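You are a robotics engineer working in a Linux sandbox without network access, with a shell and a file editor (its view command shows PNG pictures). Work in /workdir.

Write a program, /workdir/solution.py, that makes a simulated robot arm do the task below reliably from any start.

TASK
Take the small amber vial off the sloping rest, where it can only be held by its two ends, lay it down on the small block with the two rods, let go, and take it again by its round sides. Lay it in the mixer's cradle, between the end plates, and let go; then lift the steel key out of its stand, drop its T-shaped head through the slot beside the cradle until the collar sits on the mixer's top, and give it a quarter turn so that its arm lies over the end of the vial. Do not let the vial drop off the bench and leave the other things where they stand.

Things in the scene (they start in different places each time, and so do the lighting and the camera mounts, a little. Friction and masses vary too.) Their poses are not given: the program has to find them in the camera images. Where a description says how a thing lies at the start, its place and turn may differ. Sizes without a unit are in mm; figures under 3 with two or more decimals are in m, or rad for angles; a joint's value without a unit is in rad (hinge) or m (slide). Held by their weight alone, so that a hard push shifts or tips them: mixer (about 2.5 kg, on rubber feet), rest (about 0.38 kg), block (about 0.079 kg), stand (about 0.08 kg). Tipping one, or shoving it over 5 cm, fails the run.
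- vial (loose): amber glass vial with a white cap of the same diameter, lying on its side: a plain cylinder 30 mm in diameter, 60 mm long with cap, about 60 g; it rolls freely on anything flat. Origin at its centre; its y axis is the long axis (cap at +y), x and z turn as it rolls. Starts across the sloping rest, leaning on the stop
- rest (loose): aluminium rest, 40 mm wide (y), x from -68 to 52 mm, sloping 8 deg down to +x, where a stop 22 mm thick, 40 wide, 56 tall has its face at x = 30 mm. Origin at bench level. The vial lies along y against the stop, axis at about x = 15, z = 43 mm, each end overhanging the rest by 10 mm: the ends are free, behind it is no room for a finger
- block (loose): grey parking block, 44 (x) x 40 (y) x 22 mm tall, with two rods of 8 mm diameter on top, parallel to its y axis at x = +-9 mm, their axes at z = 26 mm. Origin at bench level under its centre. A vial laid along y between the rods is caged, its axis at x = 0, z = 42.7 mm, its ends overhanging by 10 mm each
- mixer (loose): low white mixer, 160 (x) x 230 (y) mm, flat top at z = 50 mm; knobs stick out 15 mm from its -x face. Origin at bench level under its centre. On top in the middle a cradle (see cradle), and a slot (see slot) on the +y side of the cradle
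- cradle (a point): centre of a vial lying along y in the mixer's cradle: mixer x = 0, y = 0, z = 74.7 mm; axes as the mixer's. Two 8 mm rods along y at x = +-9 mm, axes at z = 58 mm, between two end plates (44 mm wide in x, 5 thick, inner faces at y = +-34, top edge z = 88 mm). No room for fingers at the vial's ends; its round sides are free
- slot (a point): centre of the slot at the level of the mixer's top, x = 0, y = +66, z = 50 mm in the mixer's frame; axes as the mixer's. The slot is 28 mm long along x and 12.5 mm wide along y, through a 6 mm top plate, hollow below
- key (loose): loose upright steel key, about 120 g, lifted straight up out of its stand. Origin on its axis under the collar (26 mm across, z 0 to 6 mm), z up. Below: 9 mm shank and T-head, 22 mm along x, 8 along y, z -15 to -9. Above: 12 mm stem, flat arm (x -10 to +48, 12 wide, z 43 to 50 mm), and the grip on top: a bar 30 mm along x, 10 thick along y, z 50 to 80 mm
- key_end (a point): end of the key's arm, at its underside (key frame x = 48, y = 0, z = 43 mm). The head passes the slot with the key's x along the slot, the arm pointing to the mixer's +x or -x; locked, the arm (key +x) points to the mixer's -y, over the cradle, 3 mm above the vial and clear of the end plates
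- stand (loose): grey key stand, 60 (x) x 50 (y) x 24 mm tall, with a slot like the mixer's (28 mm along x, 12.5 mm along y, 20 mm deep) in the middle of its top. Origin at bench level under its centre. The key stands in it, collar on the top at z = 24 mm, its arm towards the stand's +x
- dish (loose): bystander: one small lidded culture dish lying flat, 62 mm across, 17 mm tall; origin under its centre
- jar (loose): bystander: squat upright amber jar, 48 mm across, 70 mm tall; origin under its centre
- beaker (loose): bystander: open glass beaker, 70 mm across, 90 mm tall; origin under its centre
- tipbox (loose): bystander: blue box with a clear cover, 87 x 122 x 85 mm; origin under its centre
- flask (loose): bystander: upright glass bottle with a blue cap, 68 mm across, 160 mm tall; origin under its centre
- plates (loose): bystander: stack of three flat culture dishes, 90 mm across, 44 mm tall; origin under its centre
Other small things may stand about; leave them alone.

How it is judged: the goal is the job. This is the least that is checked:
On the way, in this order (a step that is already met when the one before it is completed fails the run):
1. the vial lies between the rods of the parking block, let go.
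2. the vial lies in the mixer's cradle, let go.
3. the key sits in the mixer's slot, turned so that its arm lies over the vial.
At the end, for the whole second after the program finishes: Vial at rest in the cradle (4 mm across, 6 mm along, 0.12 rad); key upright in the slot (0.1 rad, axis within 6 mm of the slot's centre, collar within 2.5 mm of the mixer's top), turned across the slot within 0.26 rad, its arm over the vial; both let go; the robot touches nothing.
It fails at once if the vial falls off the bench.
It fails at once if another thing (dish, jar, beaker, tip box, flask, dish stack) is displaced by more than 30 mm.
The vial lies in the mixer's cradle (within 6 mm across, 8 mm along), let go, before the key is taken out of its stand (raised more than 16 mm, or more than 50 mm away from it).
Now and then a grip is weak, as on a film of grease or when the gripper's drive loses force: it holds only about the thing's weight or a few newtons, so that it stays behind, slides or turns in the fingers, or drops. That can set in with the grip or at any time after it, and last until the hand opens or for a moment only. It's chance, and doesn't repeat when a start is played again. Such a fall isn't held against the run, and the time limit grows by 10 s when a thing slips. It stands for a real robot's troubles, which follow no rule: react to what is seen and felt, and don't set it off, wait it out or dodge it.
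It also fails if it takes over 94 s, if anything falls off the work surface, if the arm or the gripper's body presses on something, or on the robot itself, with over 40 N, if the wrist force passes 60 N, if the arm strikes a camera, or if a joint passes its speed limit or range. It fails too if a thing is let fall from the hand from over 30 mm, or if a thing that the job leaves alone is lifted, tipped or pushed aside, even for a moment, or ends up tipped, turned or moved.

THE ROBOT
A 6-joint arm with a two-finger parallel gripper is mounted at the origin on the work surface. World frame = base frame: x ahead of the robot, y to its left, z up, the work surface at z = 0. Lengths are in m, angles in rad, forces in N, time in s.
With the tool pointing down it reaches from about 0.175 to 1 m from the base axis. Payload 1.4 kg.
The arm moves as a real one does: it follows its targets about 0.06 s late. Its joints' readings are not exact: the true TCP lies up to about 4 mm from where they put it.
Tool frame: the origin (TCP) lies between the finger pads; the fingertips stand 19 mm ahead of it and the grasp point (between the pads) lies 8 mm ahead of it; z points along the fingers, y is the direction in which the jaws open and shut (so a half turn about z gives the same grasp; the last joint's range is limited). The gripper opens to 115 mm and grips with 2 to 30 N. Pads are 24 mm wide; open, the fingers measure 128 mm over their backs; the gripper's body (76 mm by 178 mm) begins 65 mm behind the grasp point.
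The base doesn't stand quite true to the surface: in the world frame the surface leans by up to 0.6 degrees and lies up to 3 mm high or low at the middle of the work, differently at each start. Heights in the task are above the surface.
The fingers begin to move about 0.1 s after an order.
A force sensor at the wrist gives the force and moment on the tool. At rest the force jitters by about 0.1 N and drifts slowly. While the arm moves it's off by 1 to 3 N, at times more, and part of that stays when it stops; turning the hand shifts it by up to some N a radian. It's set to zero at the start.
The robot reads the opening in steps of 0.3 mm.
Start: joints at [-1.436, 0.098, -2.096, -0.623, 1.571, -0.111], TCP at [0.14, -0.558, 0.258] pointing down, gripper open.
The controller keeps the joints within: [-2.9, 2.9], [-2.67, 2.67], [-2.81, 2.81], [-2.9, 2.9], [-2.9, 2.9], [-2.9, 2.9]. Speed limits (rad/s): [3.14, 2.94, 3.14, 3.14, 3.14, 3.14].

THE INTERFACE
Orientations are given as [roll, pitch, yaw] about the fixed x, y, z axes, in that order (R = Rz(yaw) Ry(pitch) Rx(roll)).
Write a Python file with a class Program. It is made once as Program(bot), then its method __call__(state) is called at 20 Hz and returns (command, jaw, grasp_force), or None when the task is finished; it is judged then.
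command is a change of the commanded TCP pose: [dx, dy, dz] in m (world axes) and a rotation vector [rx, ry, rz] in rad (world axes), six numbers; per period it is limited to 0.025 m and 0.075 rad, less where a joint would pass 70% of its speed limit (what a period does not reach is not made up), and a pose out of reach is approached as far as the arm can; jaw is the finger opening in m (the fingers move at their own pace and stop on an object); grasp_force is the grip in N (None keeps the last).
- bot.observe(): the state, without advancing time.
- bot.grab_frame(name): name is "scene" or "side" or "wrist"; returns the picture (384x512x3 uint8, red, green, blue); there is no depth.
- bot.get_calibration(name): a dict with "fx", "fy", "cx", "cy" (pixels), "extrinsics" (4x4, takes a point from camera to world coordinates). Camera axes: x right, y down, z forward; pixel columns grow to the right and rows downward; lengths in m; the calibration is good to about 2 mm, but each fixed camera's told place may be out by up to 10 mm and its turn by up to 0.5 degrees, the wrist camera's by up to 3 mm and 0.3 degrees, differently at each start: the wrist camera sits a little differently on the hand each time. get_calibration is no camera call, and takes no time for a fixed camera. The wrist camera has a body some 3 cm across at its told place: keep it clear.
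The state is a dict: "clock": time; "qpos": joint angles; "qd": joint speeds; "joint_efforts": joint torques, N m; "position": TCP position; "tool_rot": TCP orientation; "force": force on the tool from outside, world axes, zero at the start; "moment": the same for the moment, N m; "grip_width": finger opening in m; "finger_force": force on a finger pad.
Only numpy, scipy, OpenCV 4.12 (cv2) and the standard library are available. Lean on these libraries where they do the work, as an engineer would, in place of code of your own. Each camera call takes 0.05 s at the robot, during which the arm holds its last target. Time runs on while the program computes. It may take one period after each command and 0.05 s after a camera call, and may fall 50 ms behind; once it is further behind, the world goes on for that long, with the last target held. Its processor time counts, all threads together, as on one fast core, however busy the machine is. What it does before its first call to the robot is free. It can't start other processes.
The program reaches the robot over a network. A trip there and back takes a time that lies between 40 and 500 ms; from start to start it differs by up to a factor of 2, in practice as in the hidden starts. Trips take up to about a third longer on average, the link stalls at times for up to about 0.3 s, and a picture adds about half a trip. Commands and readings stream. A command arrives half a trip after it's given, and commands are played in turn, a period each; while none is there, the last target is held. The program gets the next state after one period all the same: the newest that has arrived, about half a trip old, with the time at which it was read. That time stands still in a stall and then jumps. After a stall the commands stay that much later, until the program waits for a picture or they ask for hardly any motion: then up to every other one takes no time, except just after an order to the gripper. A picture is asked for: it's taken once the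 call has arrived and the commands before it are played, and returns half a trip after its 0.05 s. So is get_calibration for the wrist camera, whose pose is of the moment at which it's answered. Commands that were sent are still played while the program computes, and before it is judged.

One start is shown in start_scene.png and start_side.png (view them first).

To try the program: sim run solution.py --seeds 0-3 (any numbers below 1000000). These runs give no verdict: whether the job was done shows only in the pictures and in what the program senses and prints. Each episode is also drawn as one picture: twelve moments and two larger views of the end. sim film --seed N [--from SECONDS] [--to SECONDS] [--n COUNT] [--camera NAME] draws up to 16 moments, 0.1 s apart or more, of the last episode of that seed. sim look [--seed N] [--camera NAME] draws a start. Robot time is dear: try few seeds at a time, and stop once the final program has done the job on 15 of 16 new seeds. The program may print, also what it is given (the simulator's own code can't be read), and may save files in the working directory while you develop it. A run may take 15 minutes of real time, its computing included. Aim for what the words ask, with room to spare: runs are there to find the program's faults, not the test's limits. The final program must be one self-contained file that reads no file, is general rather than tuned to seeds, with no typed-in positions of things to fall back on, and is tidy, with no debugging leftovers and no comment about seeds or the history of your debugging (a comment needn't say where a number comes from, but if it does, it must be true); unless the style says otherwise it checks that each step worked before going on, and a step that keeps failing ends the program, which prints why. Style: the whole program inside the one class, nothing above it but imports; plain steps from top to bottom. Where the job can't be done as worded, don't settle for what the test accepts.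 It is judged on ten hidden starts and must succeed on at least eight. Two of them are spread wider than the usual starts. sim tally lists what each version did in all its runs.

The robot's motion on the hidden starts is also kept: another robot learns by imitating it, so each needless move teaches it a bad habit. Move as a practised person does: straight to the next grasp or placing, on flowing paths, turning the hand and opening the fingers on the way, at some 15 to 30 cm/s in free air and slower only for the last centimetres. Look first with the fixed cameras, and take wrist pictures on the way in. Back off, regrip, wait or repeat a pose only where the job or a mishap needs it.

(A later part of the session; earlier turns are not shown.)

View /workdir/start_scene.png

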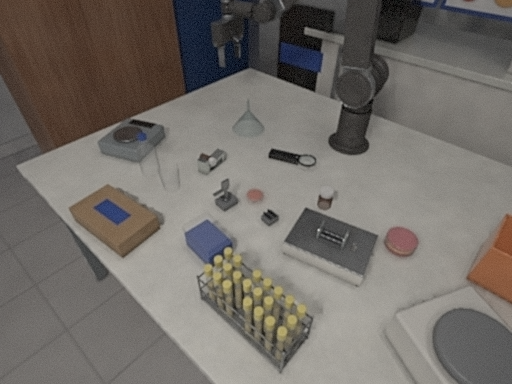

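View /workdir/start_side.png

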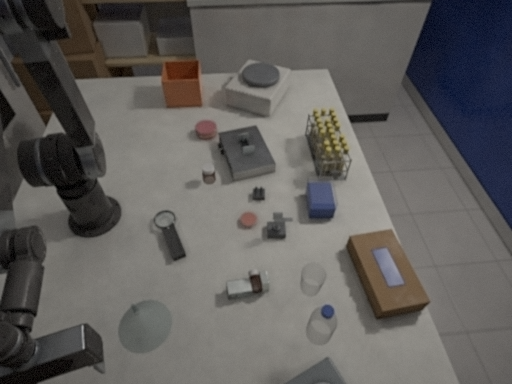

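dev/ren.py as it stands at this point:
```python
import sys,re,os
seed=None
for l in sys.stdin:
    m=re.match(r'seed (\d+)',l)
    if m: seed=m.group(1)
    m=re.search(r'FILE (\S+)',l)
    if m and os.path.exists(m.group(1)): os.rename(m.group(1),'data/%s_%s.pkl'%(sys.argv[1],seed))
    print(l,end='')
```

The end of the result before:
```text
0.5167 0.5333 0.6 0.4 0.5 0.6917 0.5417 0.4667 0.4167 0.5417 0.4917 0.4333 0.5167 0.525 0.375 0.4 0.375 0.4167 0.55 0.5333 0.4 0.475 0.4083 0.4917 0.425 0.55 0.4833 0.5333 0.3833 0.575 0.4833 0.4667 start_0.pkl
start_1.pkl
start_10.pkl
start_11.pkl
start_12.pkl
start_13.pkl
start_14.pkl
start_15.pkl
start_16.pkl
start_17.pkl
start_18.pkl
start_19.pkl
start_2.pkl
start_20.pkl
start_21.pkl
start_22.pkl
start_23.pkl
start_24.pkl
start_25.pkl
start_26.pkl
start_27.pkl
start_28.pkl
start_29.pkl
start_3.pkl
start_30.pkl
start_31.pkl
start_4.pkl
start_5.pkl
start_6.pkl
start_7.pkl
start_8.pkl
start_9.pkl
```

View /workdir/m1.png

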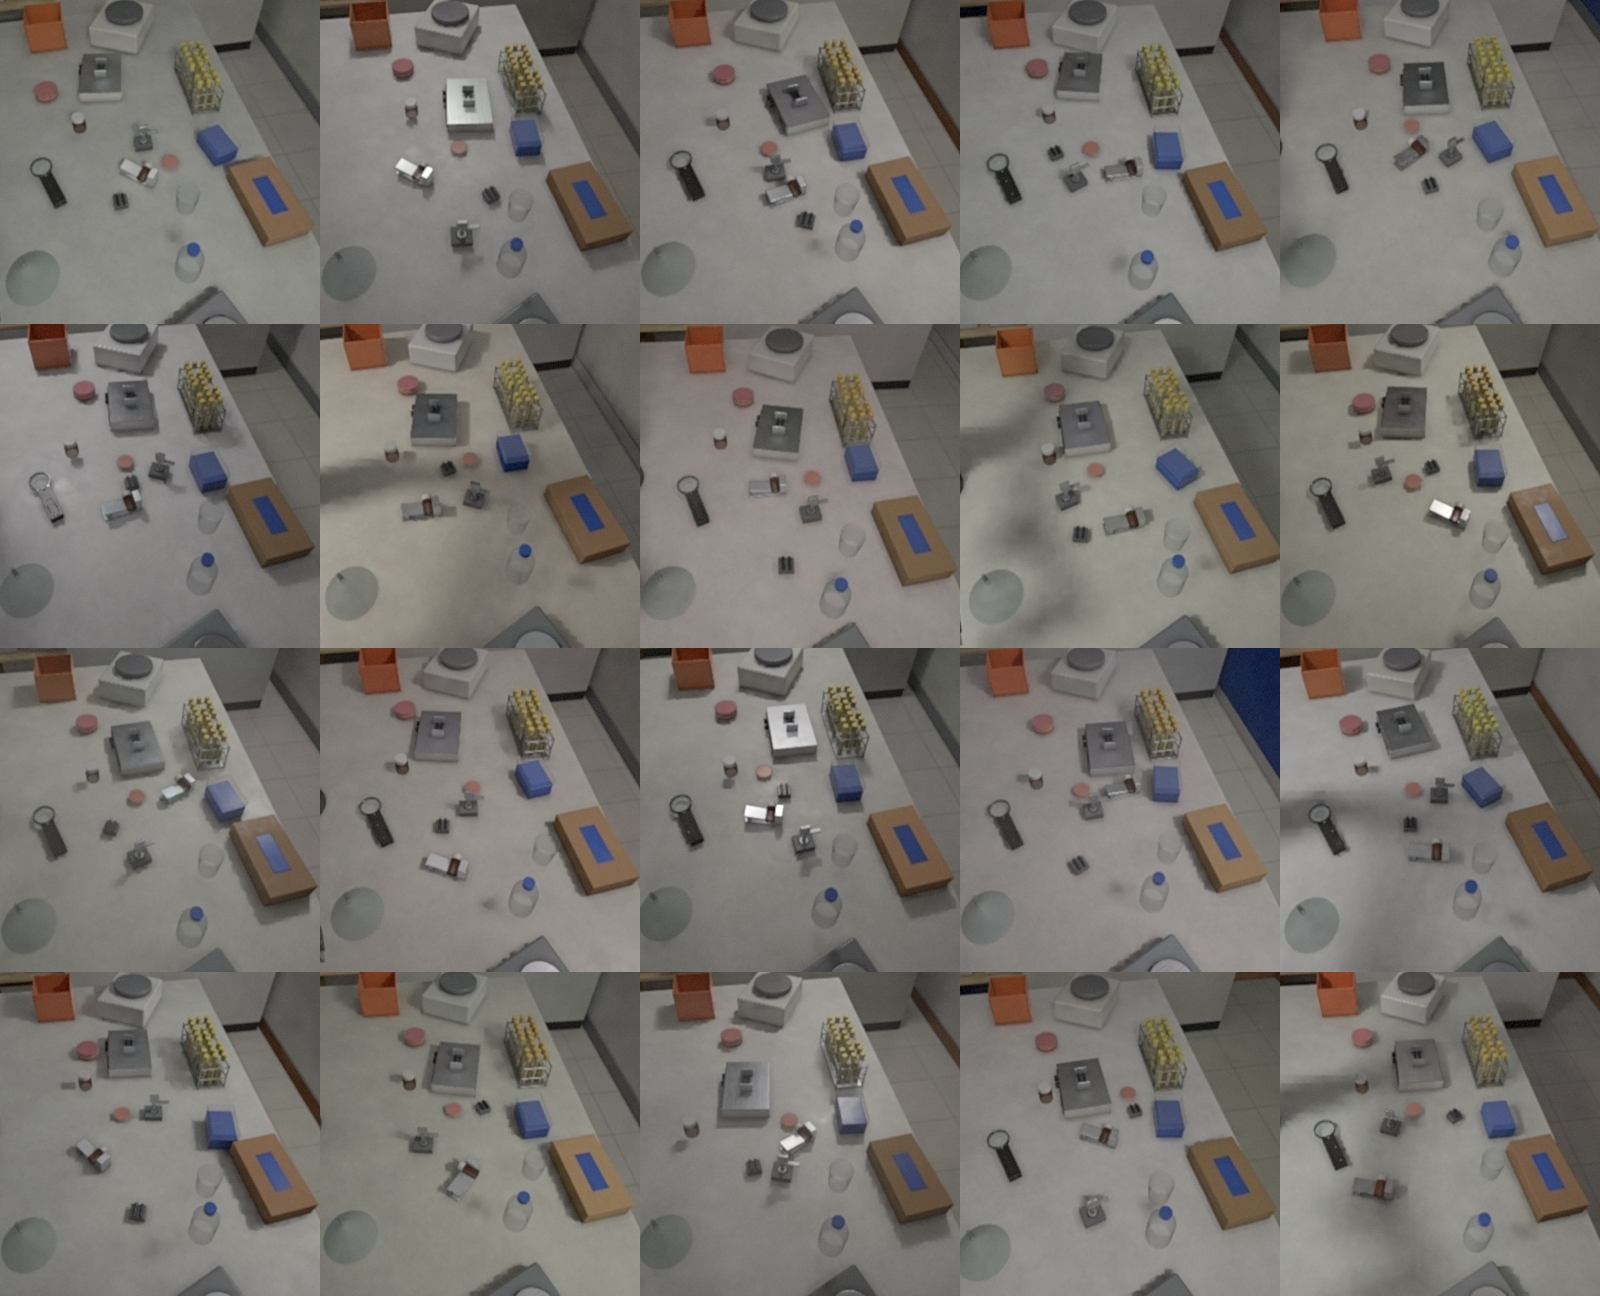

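```bash
cd /workdir; python3 -c "
import pickle,cv2,numpy as np
for s,pts in [(13,[(420-320+120,172+60,.043),(490-320+120,195+60,.02),(462-320+120,234+60,.02),(469-320+120,102+60,.05)])]:
    d=pickle.load(open('data/start_%d.pkl'%s,'rb'));c=d['side'][1];E=c['extrinsics']
    for u,v,z in pts:
        r=E[:3,:3]@[(u-c['cx'])/c['fx'],(v-c['cy'])/c['fy'],1];print(E[:3,3]+r*(z-E[2,3])/r[2])
from scipy.spatial.transform import Rotation as R
st=d['state'];T=np.eye(4);T[:3,:3]=R.from_euler('xyz',st['tool_rot']).as_matrix();T[:3,3]=st['position']
print(np.linalg.inv(T)@d['wrist'][1]['extrinsics'])
ims=[pickle.load(open('data/start_%d.pkl'%s,'rb'))['wrist'][0][220:384,:,::-1] for s in range(6)]
cv2.imwrite('m1.png',cv2.resize(np.vstack(ims),None,fx=2,fy=2,interpolation=cv2.INTER_CUBIC)*np.uint8(1))
"
```

View /workdir/m1.png

```text
[ 0.41861515 -0.12309617  0.043     ]
[ 0.62201788 -0.22457421  0.02      ]
[ 0.51706953 -0.33348133  0.02      ]
[0.62331865 0.14654878 0.05      ]
[[-4.86117803e-04 -9.54000691e-01 -2.99804013e-01  8.03505188e-02]
 [ 9.99999035e-01 -8.53964224e-04  1.09593305e-03 -7.89777714e-03]
 [-1.30154279e-03 -2.99803190e-01  9.54000185e-01 -1.30635371e-01]
 [ 0.00000000e+00  0.00000000e+00  0.00000000e+00  1.00000000e+00]]
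```

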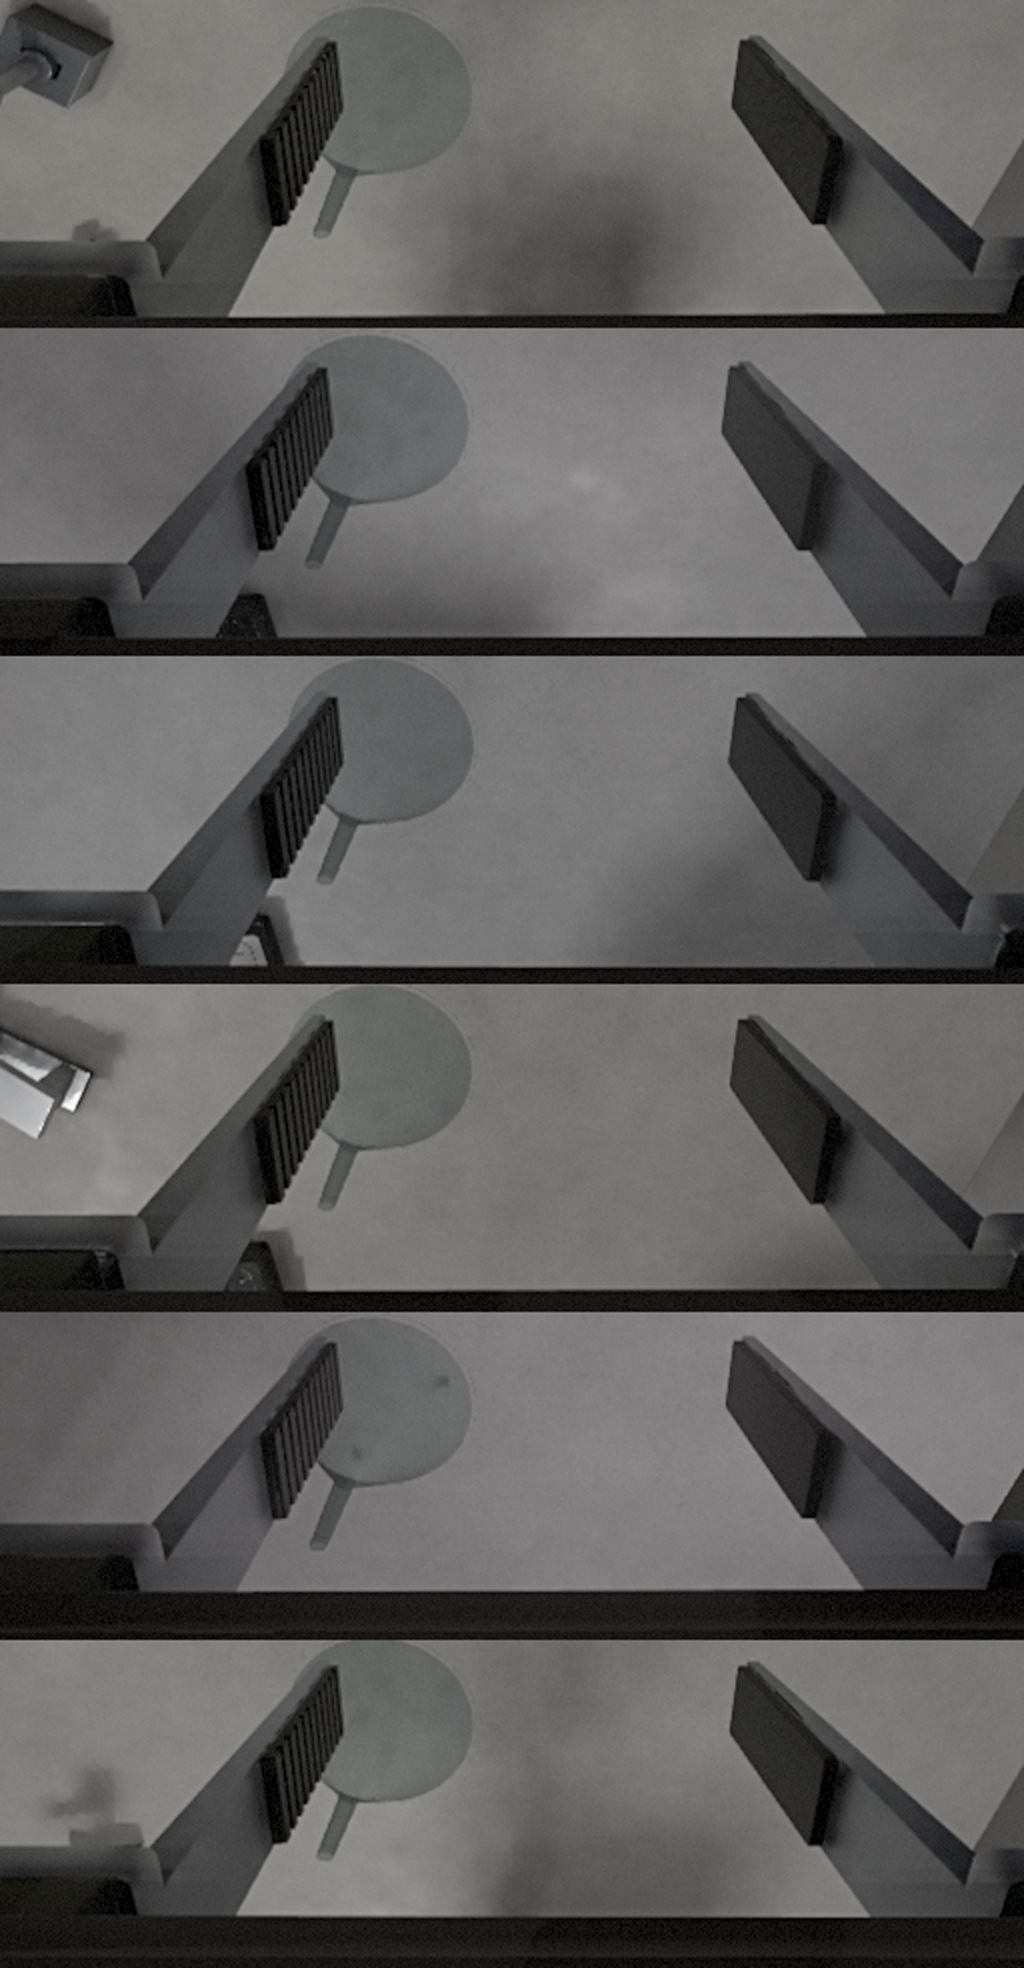

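```bash
cd /workdir; cat > dev/tour.py <<'E'
import numpy as np, pickle, time
from scipy.spatial.transform import Rotation as R
class Program:
    def __init__(s,bot):
        s.bot=bot; st=bot.observe(); s.st=st
        s.p=st['position'].copy(); s.R=R.from_euler('xyz',st['tool_rot']); s.jaw=.115
        s.log=[];s.views=[]
        s.g=s.run()
    def __call__(s,st):
        s.st=st; s.log.append((dict(st),s.p.copy()))
        return next(s.g,None)
    def go(s,p,yaw,T):
        p0,R0=s.p.copy(),s.R; R1=R.from_euler('xyz',[np.pi,0,yaw]); rv=(R1*R0.inv()).as_rotvec()
        n=int(T*20)
        for i in range(1,n+1):
            t=i/n; u=t*t*(3-2*t)
            q=p0+(np.array(p)-p0)*u; Rn=R.from_rotvec(rv*u)*R0
            c=np.r_[q-s.p,(Rn*s.R.inv()).as_rotvec()]; s.p=q;s.R=Rn
            yield c,s.jaw,None
    def snap(s):
        for i in range(3): yield np.zeros(6),s.jaw,None
        im=s.bot.grab_frame('wrist'); st=s.bot.observe(); c=s.bot.get_calibration('wrist')
        s.views.append((im,c,st)); print(st['clock'],st['position']-s.p,st['force'])
    def run(s):
        yield from s.go([.42,-.2,.2],-.3,2); yield from s.snap()
        yield from s.go([.42,-.123,.12],-.5,1); yield from s.snap()
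        yield from s.go([.42,-.123,.14],1.2,2); yield from s.snap()
        s.jaw=.06
        yield from s.go([.62,-.224,.14],0,1.6); yield from s.snap()
        yield from s.go([.517,-.333,.17],0,1); yield from s.snap()
        yield from s.go([.517,-.333,.17],1.3,1.5); yield from s.snap()
        s.jaw=.03
        yield from s.go([.62,.146,.17],1.57,2.5); yield from s.snap()
        yield from s.go([.62,.2,.17],0,1.8); yield from s.snap()
        f='data/tmp_%d.pkl'%time.time_ns()
        pickle.dump((s.views,s.log),open(f,'wb')); print('FILE',f)
E
sim run dev/tour.py --seeds 13 | python3 dev/ren.py tour; python3 -c "
import pickle,cv2,numpy as np
v,l=pickle.load(open('data/tour_13.pkl','rb'))
ims=[cv2.resize(x[0][:,:,::-1],None,fx=2,fy=2,interpolation=cv2.INTER_CUBIC) for x in v]
cv2.imwrite('m1.png',np.vstack([np.hstack(ims[i:i+2]) for i in range(0,4,2)]))
cv2.imwrite('m2.png',np.vstack([np.hstack(ims[i:i+2]) for i in range(4,8,2)]))
for st,p in l[:75]: print(round(st['clock'],3),(1000*(st['position']-p)).round(1),st['force'].round(1),st['qpos'].round(2))
"
```

View /workdir/m1.png

View /workdir/m2.png

```text
seed 13: ran (18.11 s)
  peaks (forces smoothed over 0.04 s; joint_speed as a share of its limit): {'wrist_N': 1.84, 'joint_speed': 0.44}
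  printed:
    2.2917 [-0.00012837 -0.0003719   0.00120183] [ 0.20774873 -0.40678819 -0.07079179]
    3.6917 [-8.09080390e-05 -5.73463210e-04  1.14545674e-03] [ 0.18433533 -0.27501257 -0.03386371]
    6.1 [ 0.00018152 -0.00076581  0.0014837 ] [ 0.68279349 -0.03437298 -0.02137143]
    8.15 [-0.0003786  -0.00050143  0.00073166] [ 0.29817436 -0.15675304  0.11223136]
    9.5583 [-0.00010582 -0.0009583   0.00161316] [ 0.48856079 -0.28191407  0.00268271]
    11.4917 [ 0.00022045 -0.00039643  0.00117426] [ 8.66952700e-01 -1.33234120e-01 -6.81305709e-05]
    14.4917 [ 3.15147080e-05 -3.72870685e-04  9.82552161e-04] [ 1.03733127 -0.0055271  -0.27834353]
    16.6833 [ 0.00010951 -0.00119141  0.00146603] [ 0.65969726 -0.38402206  0.05798734]
    FILE data/tmp_1799213587901837872.pkl
seed 13 drawn, picture: /workdir/pics/film_35_13.png
1 run
0.0 [0. 0. 0.] [0. 0. 0.] [-1.44  0.1  -2.1  -0.62  1.57 -0.11]
0.017 [-0.5 -0.6  0.1] [-0.   0.1  0. ] [-1.44  0.1  -2.1  -0.62  1.57 -0.11]
0.067 [-2.  -2.6  0.4] [-0.  0.  0.] [-1.44  0.1  -2.1  -0.62  1.57 -0.11]
0.1 [-4.5 -5.7  0.9] [-0.3 -0.1 -0. ] [-1.44  0.1  -2.1  -0.62  1.57 -0.11]
0.167 [-7.2 -9.3  1.4] [-0.2 -0.5 -0.1] [-1.44  0.1  -2.1  -0.62  1.57 -0.11]
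0.2 [-10.4 -13.7   2.2] [-0.  -0.6  0.3] [-1.43  0.1  -2.1  -0.62  1.57 -0.12]
0.258 [-12.4 -16.5   2.6] [-0.2 -0.5  0.1] [-1.43  0.09 -2.11 -0.63  1.57 -0.12]
0.308 [-14.5 -19.1   3. ] [-0.3 -0.5 -0.4] [-1.42  0.08 -2.12 -0.63  1.57 -0.13]
0.367 [-16.1 -20.6   3.4] [-0.4 -0.5 -0.2] [-1.41  0.07 -2.13 -0.63  1.57 -0.13]
0.417 [-18.1 -23.2   4. ] [-0.1 -0.6  0.4] [-1.4   0.07 -2.14 -0.64  1.57 -0.14]
0.467 [-19.7 -25.4   4.7] [-0.4 -0.5  0.1] [-1.39  0.05 -2.16 -0.64  1.57 -0.15]
0.5 [-23.4 -30.2   5.6] [-0.2 -0.1  0.1] [-1.38  0.05 -2.17 -0.64  1.57 -0.16]
0.567 [-22.5 -29.    5.6] [ 0.5 -0.  -0. ] [-1.35  0.03 -2.19 -0.65  1.57 -0.17]
0.617 [-23.7 -30.5   5.9] [ 0.  -0.6  0.1] [-1.33  0.02 -2.21 -0.65  1.57 -0.18]
0.667 [-24.9 -31.8   6.1] [0.1 0.3 0.1] [-1.31  0.   -2.23 -0.66  1.57 -0.19]
0.717 [-25.9 -33.    6.4] [ 0.5 -0.   0.5] [-1.29 -0.01 -2.24 -0.66  1.57 -0.2 ]
0.758 [-28.3 -36.    6.9] [ 0.5 -0.5 -0.4] [-1.27 -0.02 -2.26 -0.67  1.57 -0.21]
0.817 [-27.5 -34.9   6.7] [ 1.1 -0.9  0.1] [-1.24 -0.03 -2.28 -0.68  1.57 -0.22]
0.867 [-28.1 -35.5   6.9] [ 0.2 -0.5 -0.1] [-1.22 -0.05 -2.3  -0.68  1.57 -0.23]
0.917 [-28.6 -36.    7. ] [-1.  -1.1  0.2] [-1.19 -0.06 -2.31 -0.69  1.57 -0.23]
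0.967 [-28.9 -36.3   7.1] [-0.1 -1.1  0.4] [-1.16 -0.07 -2.33 -0.69  1.57 -0.24]
1.017 [-29.1 -36.4   7.2] [ 0.4 -0.3  0.3] [-1.13 -0.08 -2.35 -0.7   1.57 -0.25]
1.067 [-29.1 -36.4   7.2] [ 0.3 -1.4 -0.3] [-1.1  -0.09 -2.36 -0.7   1.57 -0.25]
1.117 [-29.  -36.2   7.2] [0.5 0.  0.4] [-1.06 -0.1  -2.37 -0.71  1.57 -0.26]
1.167 [-28.7 -35.7   7.2] [ 0.  -0.9 -0.2] [-1.03 -0.1  -2.38 -0.71  1.57 -0.26]
1.217 [-28.3 -35.1   7.1] [-0.1 -0.3 -0.2] [-0.99 -0.11 -2.39 -0.72  1.57 -0.27]
1.267 [-27.7 -34.3   7. ] [-0.4  0.2 -0.3] [-0.96 -0.11 -2.4  -0.72  1.57 -0.27]
1.317 [-27.  -33.4   6.9] [-0.3  0.1 -0.9] [-0.92 -0.11 -2.41 -0.73  1.57 -0.27]
1.367 [-26.1 -32.2   6.9] [ 0.3  1.2 -0.3] [-0.89 -0.11 -2.42 -0.74  1.57 -0.27]
1.417 [-25.1 -30.9   7. ] [-0.1  0.6 -0.7] [-0.86 -0.11 -2.42 -0.74  1.57 -0.28]
1.467 [-23.9 -29.4   7.1] [ 0.3 -0.5 -0.9] [-0.82 -0.11 -2.42 -0.75  1.57 -0.28]
1.517 [-22.5 -27.7   7. ] [ 0.4 -0.2  0.5] [-0.79 -0.1  -2.43 -0.76  1.57 -0.28]
1.558 [-22.9 -28.2   7. ] [-0.   0.  -0.2] [-0.77 -0.1  -2.43 -0.76  1.57 -0.28]
1.617 [-20.6 -25.2   6.5] [ 0.5  0.4 -0.1] [-0.74 -0.09 -2.43 -0.77  1.57 -0.28]
1.667 [-19.1 -22.9   5.8] [ 0.4  0.  -0.3] [-0.71 -0.09 -2.43 -0.77  1.57 -0.28]
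1.717 [-17.4 -20.    5. ] [ 0.7 -0.2  0.5] [-0.68 -0.08 -2.43 -0.78  1.57 -0.28]
1.767 [-15.3 -17.1   4.3] [0.4 0.  0.4] [-0.66 -0.07 -2.42 -0.78  1.57 -0.28]
1.817 [-12.9 -14.1   3.7] [-0.3 -0.1  0.4] [-0.64 -0.07 -2.42 -0.79  1.57 -0.28]
1.867 [-10.4 -11.    3.2] [-0.  -0.3  0.2] [-0.62 -0.06 -2.42 -0.79  1.57 -0.28]
1.9 [-9.  -9.3  3. ] [ 0.  -0.7  0.2] [-0.61 -0.06 -2.42 -0.79  1.57 -0.28]
1.958 [-5.3 -4.8  2.2] [ 0.3 -0.5 -0.2] [-0.6  -0.05 -2.42 -0.8   1.57 -0.28]
2.017 [-2.2 -1.5  1.7] [ 0.9 -0.4 -0.3] [-0.59 -0.05 -2.41 -0.8   1.57 -0.28]
2.067 [-0.6 -0.   1.3] [ 0.7 -0.2 -0.2] [-0.58 -0.04 -2.41 -0.8   1.57 -0.28]
2.108 [-0.   0.3  1.2] [ 0.4 -0.1 -0.1] [-0.58 -0.04 -2.41 -0.8   1.57 -0.28]
2.417 [-0.1 -1.3  2. ] [ 0.2 -0.5 -0. ] [-0.58 -0.04 -2.41 -0.8   1.57 -0.28]
2.467 [-0.  -2.9  3.7] [ 0.2 -0.4 -0. ] [-0.58 -0.04 -2.41 -0.8   1.57 -0.28]
2.517 [ 0.1 -5.6  6.4] [-0.1 -0.4  0.1] [-0.58 -0.04 -2.41 -0.8   1.57 -0.28]
2.567 [ 0.7 -8.6  9.6] [ 0.2 -0.2  0.3] [-0.58 -0.04 -2.41 -0.8   1.57 -0.28]
2.617 [  1.  -11.3  12.5] [ 0.5 -0.6  0.6] [-0.58 -0.04 -2.41 -0.81  1.57 -0.27]
2.667 [  1.2 -13.2  14.6] [ 0.2 -0.8  0.2] [-0.57 -0.03 -2.42 -0.82  1.57 -0.26]
2.717 [  0.9 -14.4  15.7] [ 0.9 -0.8 -0.1] [-0.57 -0.03 -2.43 -0.83  1.57 -0.24]
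2.767 [  0.5 -15.1  16.3] [0.2 0.  0.6] [-0.56 -0.02 -2.43 -0.85  1.57 -0.22]
2.817 [  0.3 -15.7  16.7] [-0.1 -0.2  0.1] [-0.55 -0.01 -2.44 -0.87  1.57 -0.2 ]
2.858 [  0.1 -17.   18. ] [ 0.6 -0.5  0.3] [-0.54 -0.   -2.45 -0.88  1.57 -0.18]
2.908 [  0.1 -17.2  18.2] [-0.1 -0.3  0.1] [-0.53  0.01 -2.46 -0.9   1.57 -0.16]
2.967 [  0.  -16.1  17. ] [ 0.5 -0.1  0.3] [-0.52  0.02 -2.47 -0.93  1.57 -0.13]
3.017 [ -0.  -15.6  16.5] [-0.2 -0.3  0.2] [-0.51  0.04 -2.48 -0.95  1.57 -0.1 ]
3.058 [ -0.1 -15.8  16.6] [ 0.  -0.3 -0.2] [-0.5   0.05 -2.49 -0.97  1.57 -0.08]
3.108 [ -0.2 -14.7  15.4] [-0.5 -0.3  0.4] [-0.49  0.06 -2.49 -0.99  1.57 -0.05]
3.167 [ -0.3 -12.4  12.9] [-0.3 -0.1  0.1] [-0.47  0.08 -2.5  -1.01  1.57 -0.02]
3.217 [ -0.4 -10.8  11. ] [ 0.5 -0.3  0.7] [-0.46  0.09 -2.51 -1.03  1.57 -0.  ]
3.267 [-0.6 -8.8  8.8] [-0.1 -0.1  0.2] [-0.45  0.11 -2.51 -1.05  1.57  0.02]
3.317 [-0.7 -6.5  6.3] [-0.2  0.1 -0.4] [-0.45  0.12 -2.52 -1.07  1.57  0.04]
3.35 [-0.8 -4.9  4.5] [ 0.   0.3 -0.3] [-0.44  0.13 -2.52 -1.07  1.57  0.05]
3.417 [-0.9 -1.8  1.1] [-0.1 -0.2 -0.9] [-0.44  0.13 -2.52 -1.09  1.57  0.06]
3.467 [-0.8 -0.6 -0.1] [ 0.2  0.2 -0.2] [-0.43  0.14 -2.52 -1.09  1.57  0.06]
3.517 [-0.5 -0.4 -0.2] [ 0.1  0.  -0.1] [-0.43  0.14 -2.52 -1.09  1.57  0.07]
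3.825 [ 0.1 -0.6  1.4] [ 0.3 -0.3  0. ] [-0.43  0.14 -2.52 -1.09  1.57  0.07]
3.875 [ 0.1 -0.6  1.3] [ 0.2 -0.2 -0. ] [-0.43  0.14 -2.52 -1.09  1.57  0.07]
3.925 [ 0.1 -0.7  1.2] [ 0.1 -0.2  0.1] [-0.43  0.14 -2.52 -1.09  1.57  0.07]
3.975 [ 0.2 -0.7  1. ] [ 0.2 -0.3  0.2] [-0.43  0.14 -2.52 -1.09  1.57  0.06]
4.025 [ 0.2 -0.7  0.8] [ 0.  -0.4 -0.1] [-0.43  0.14 -2.52 -1.09  1.57  0.05]
4.075 [ 0.3 -0.7  0.6] [-0.1 -0.3 -0.3] [-0.43  0.14 -2.52 -1.09  1.57  0.03]
4.125 [ 0.3 -0.7  0.5] [ 0.2 -0.2 -0.2] [-0.43  0.13 -2.52 -1.09  1.57  0.01]
4.175 [ 0.3 -0.8  0.4] [ 0.4 -0.  -0.5] [-0.43  0.13 -2.52 -1.09  1.57 -0.02]
```

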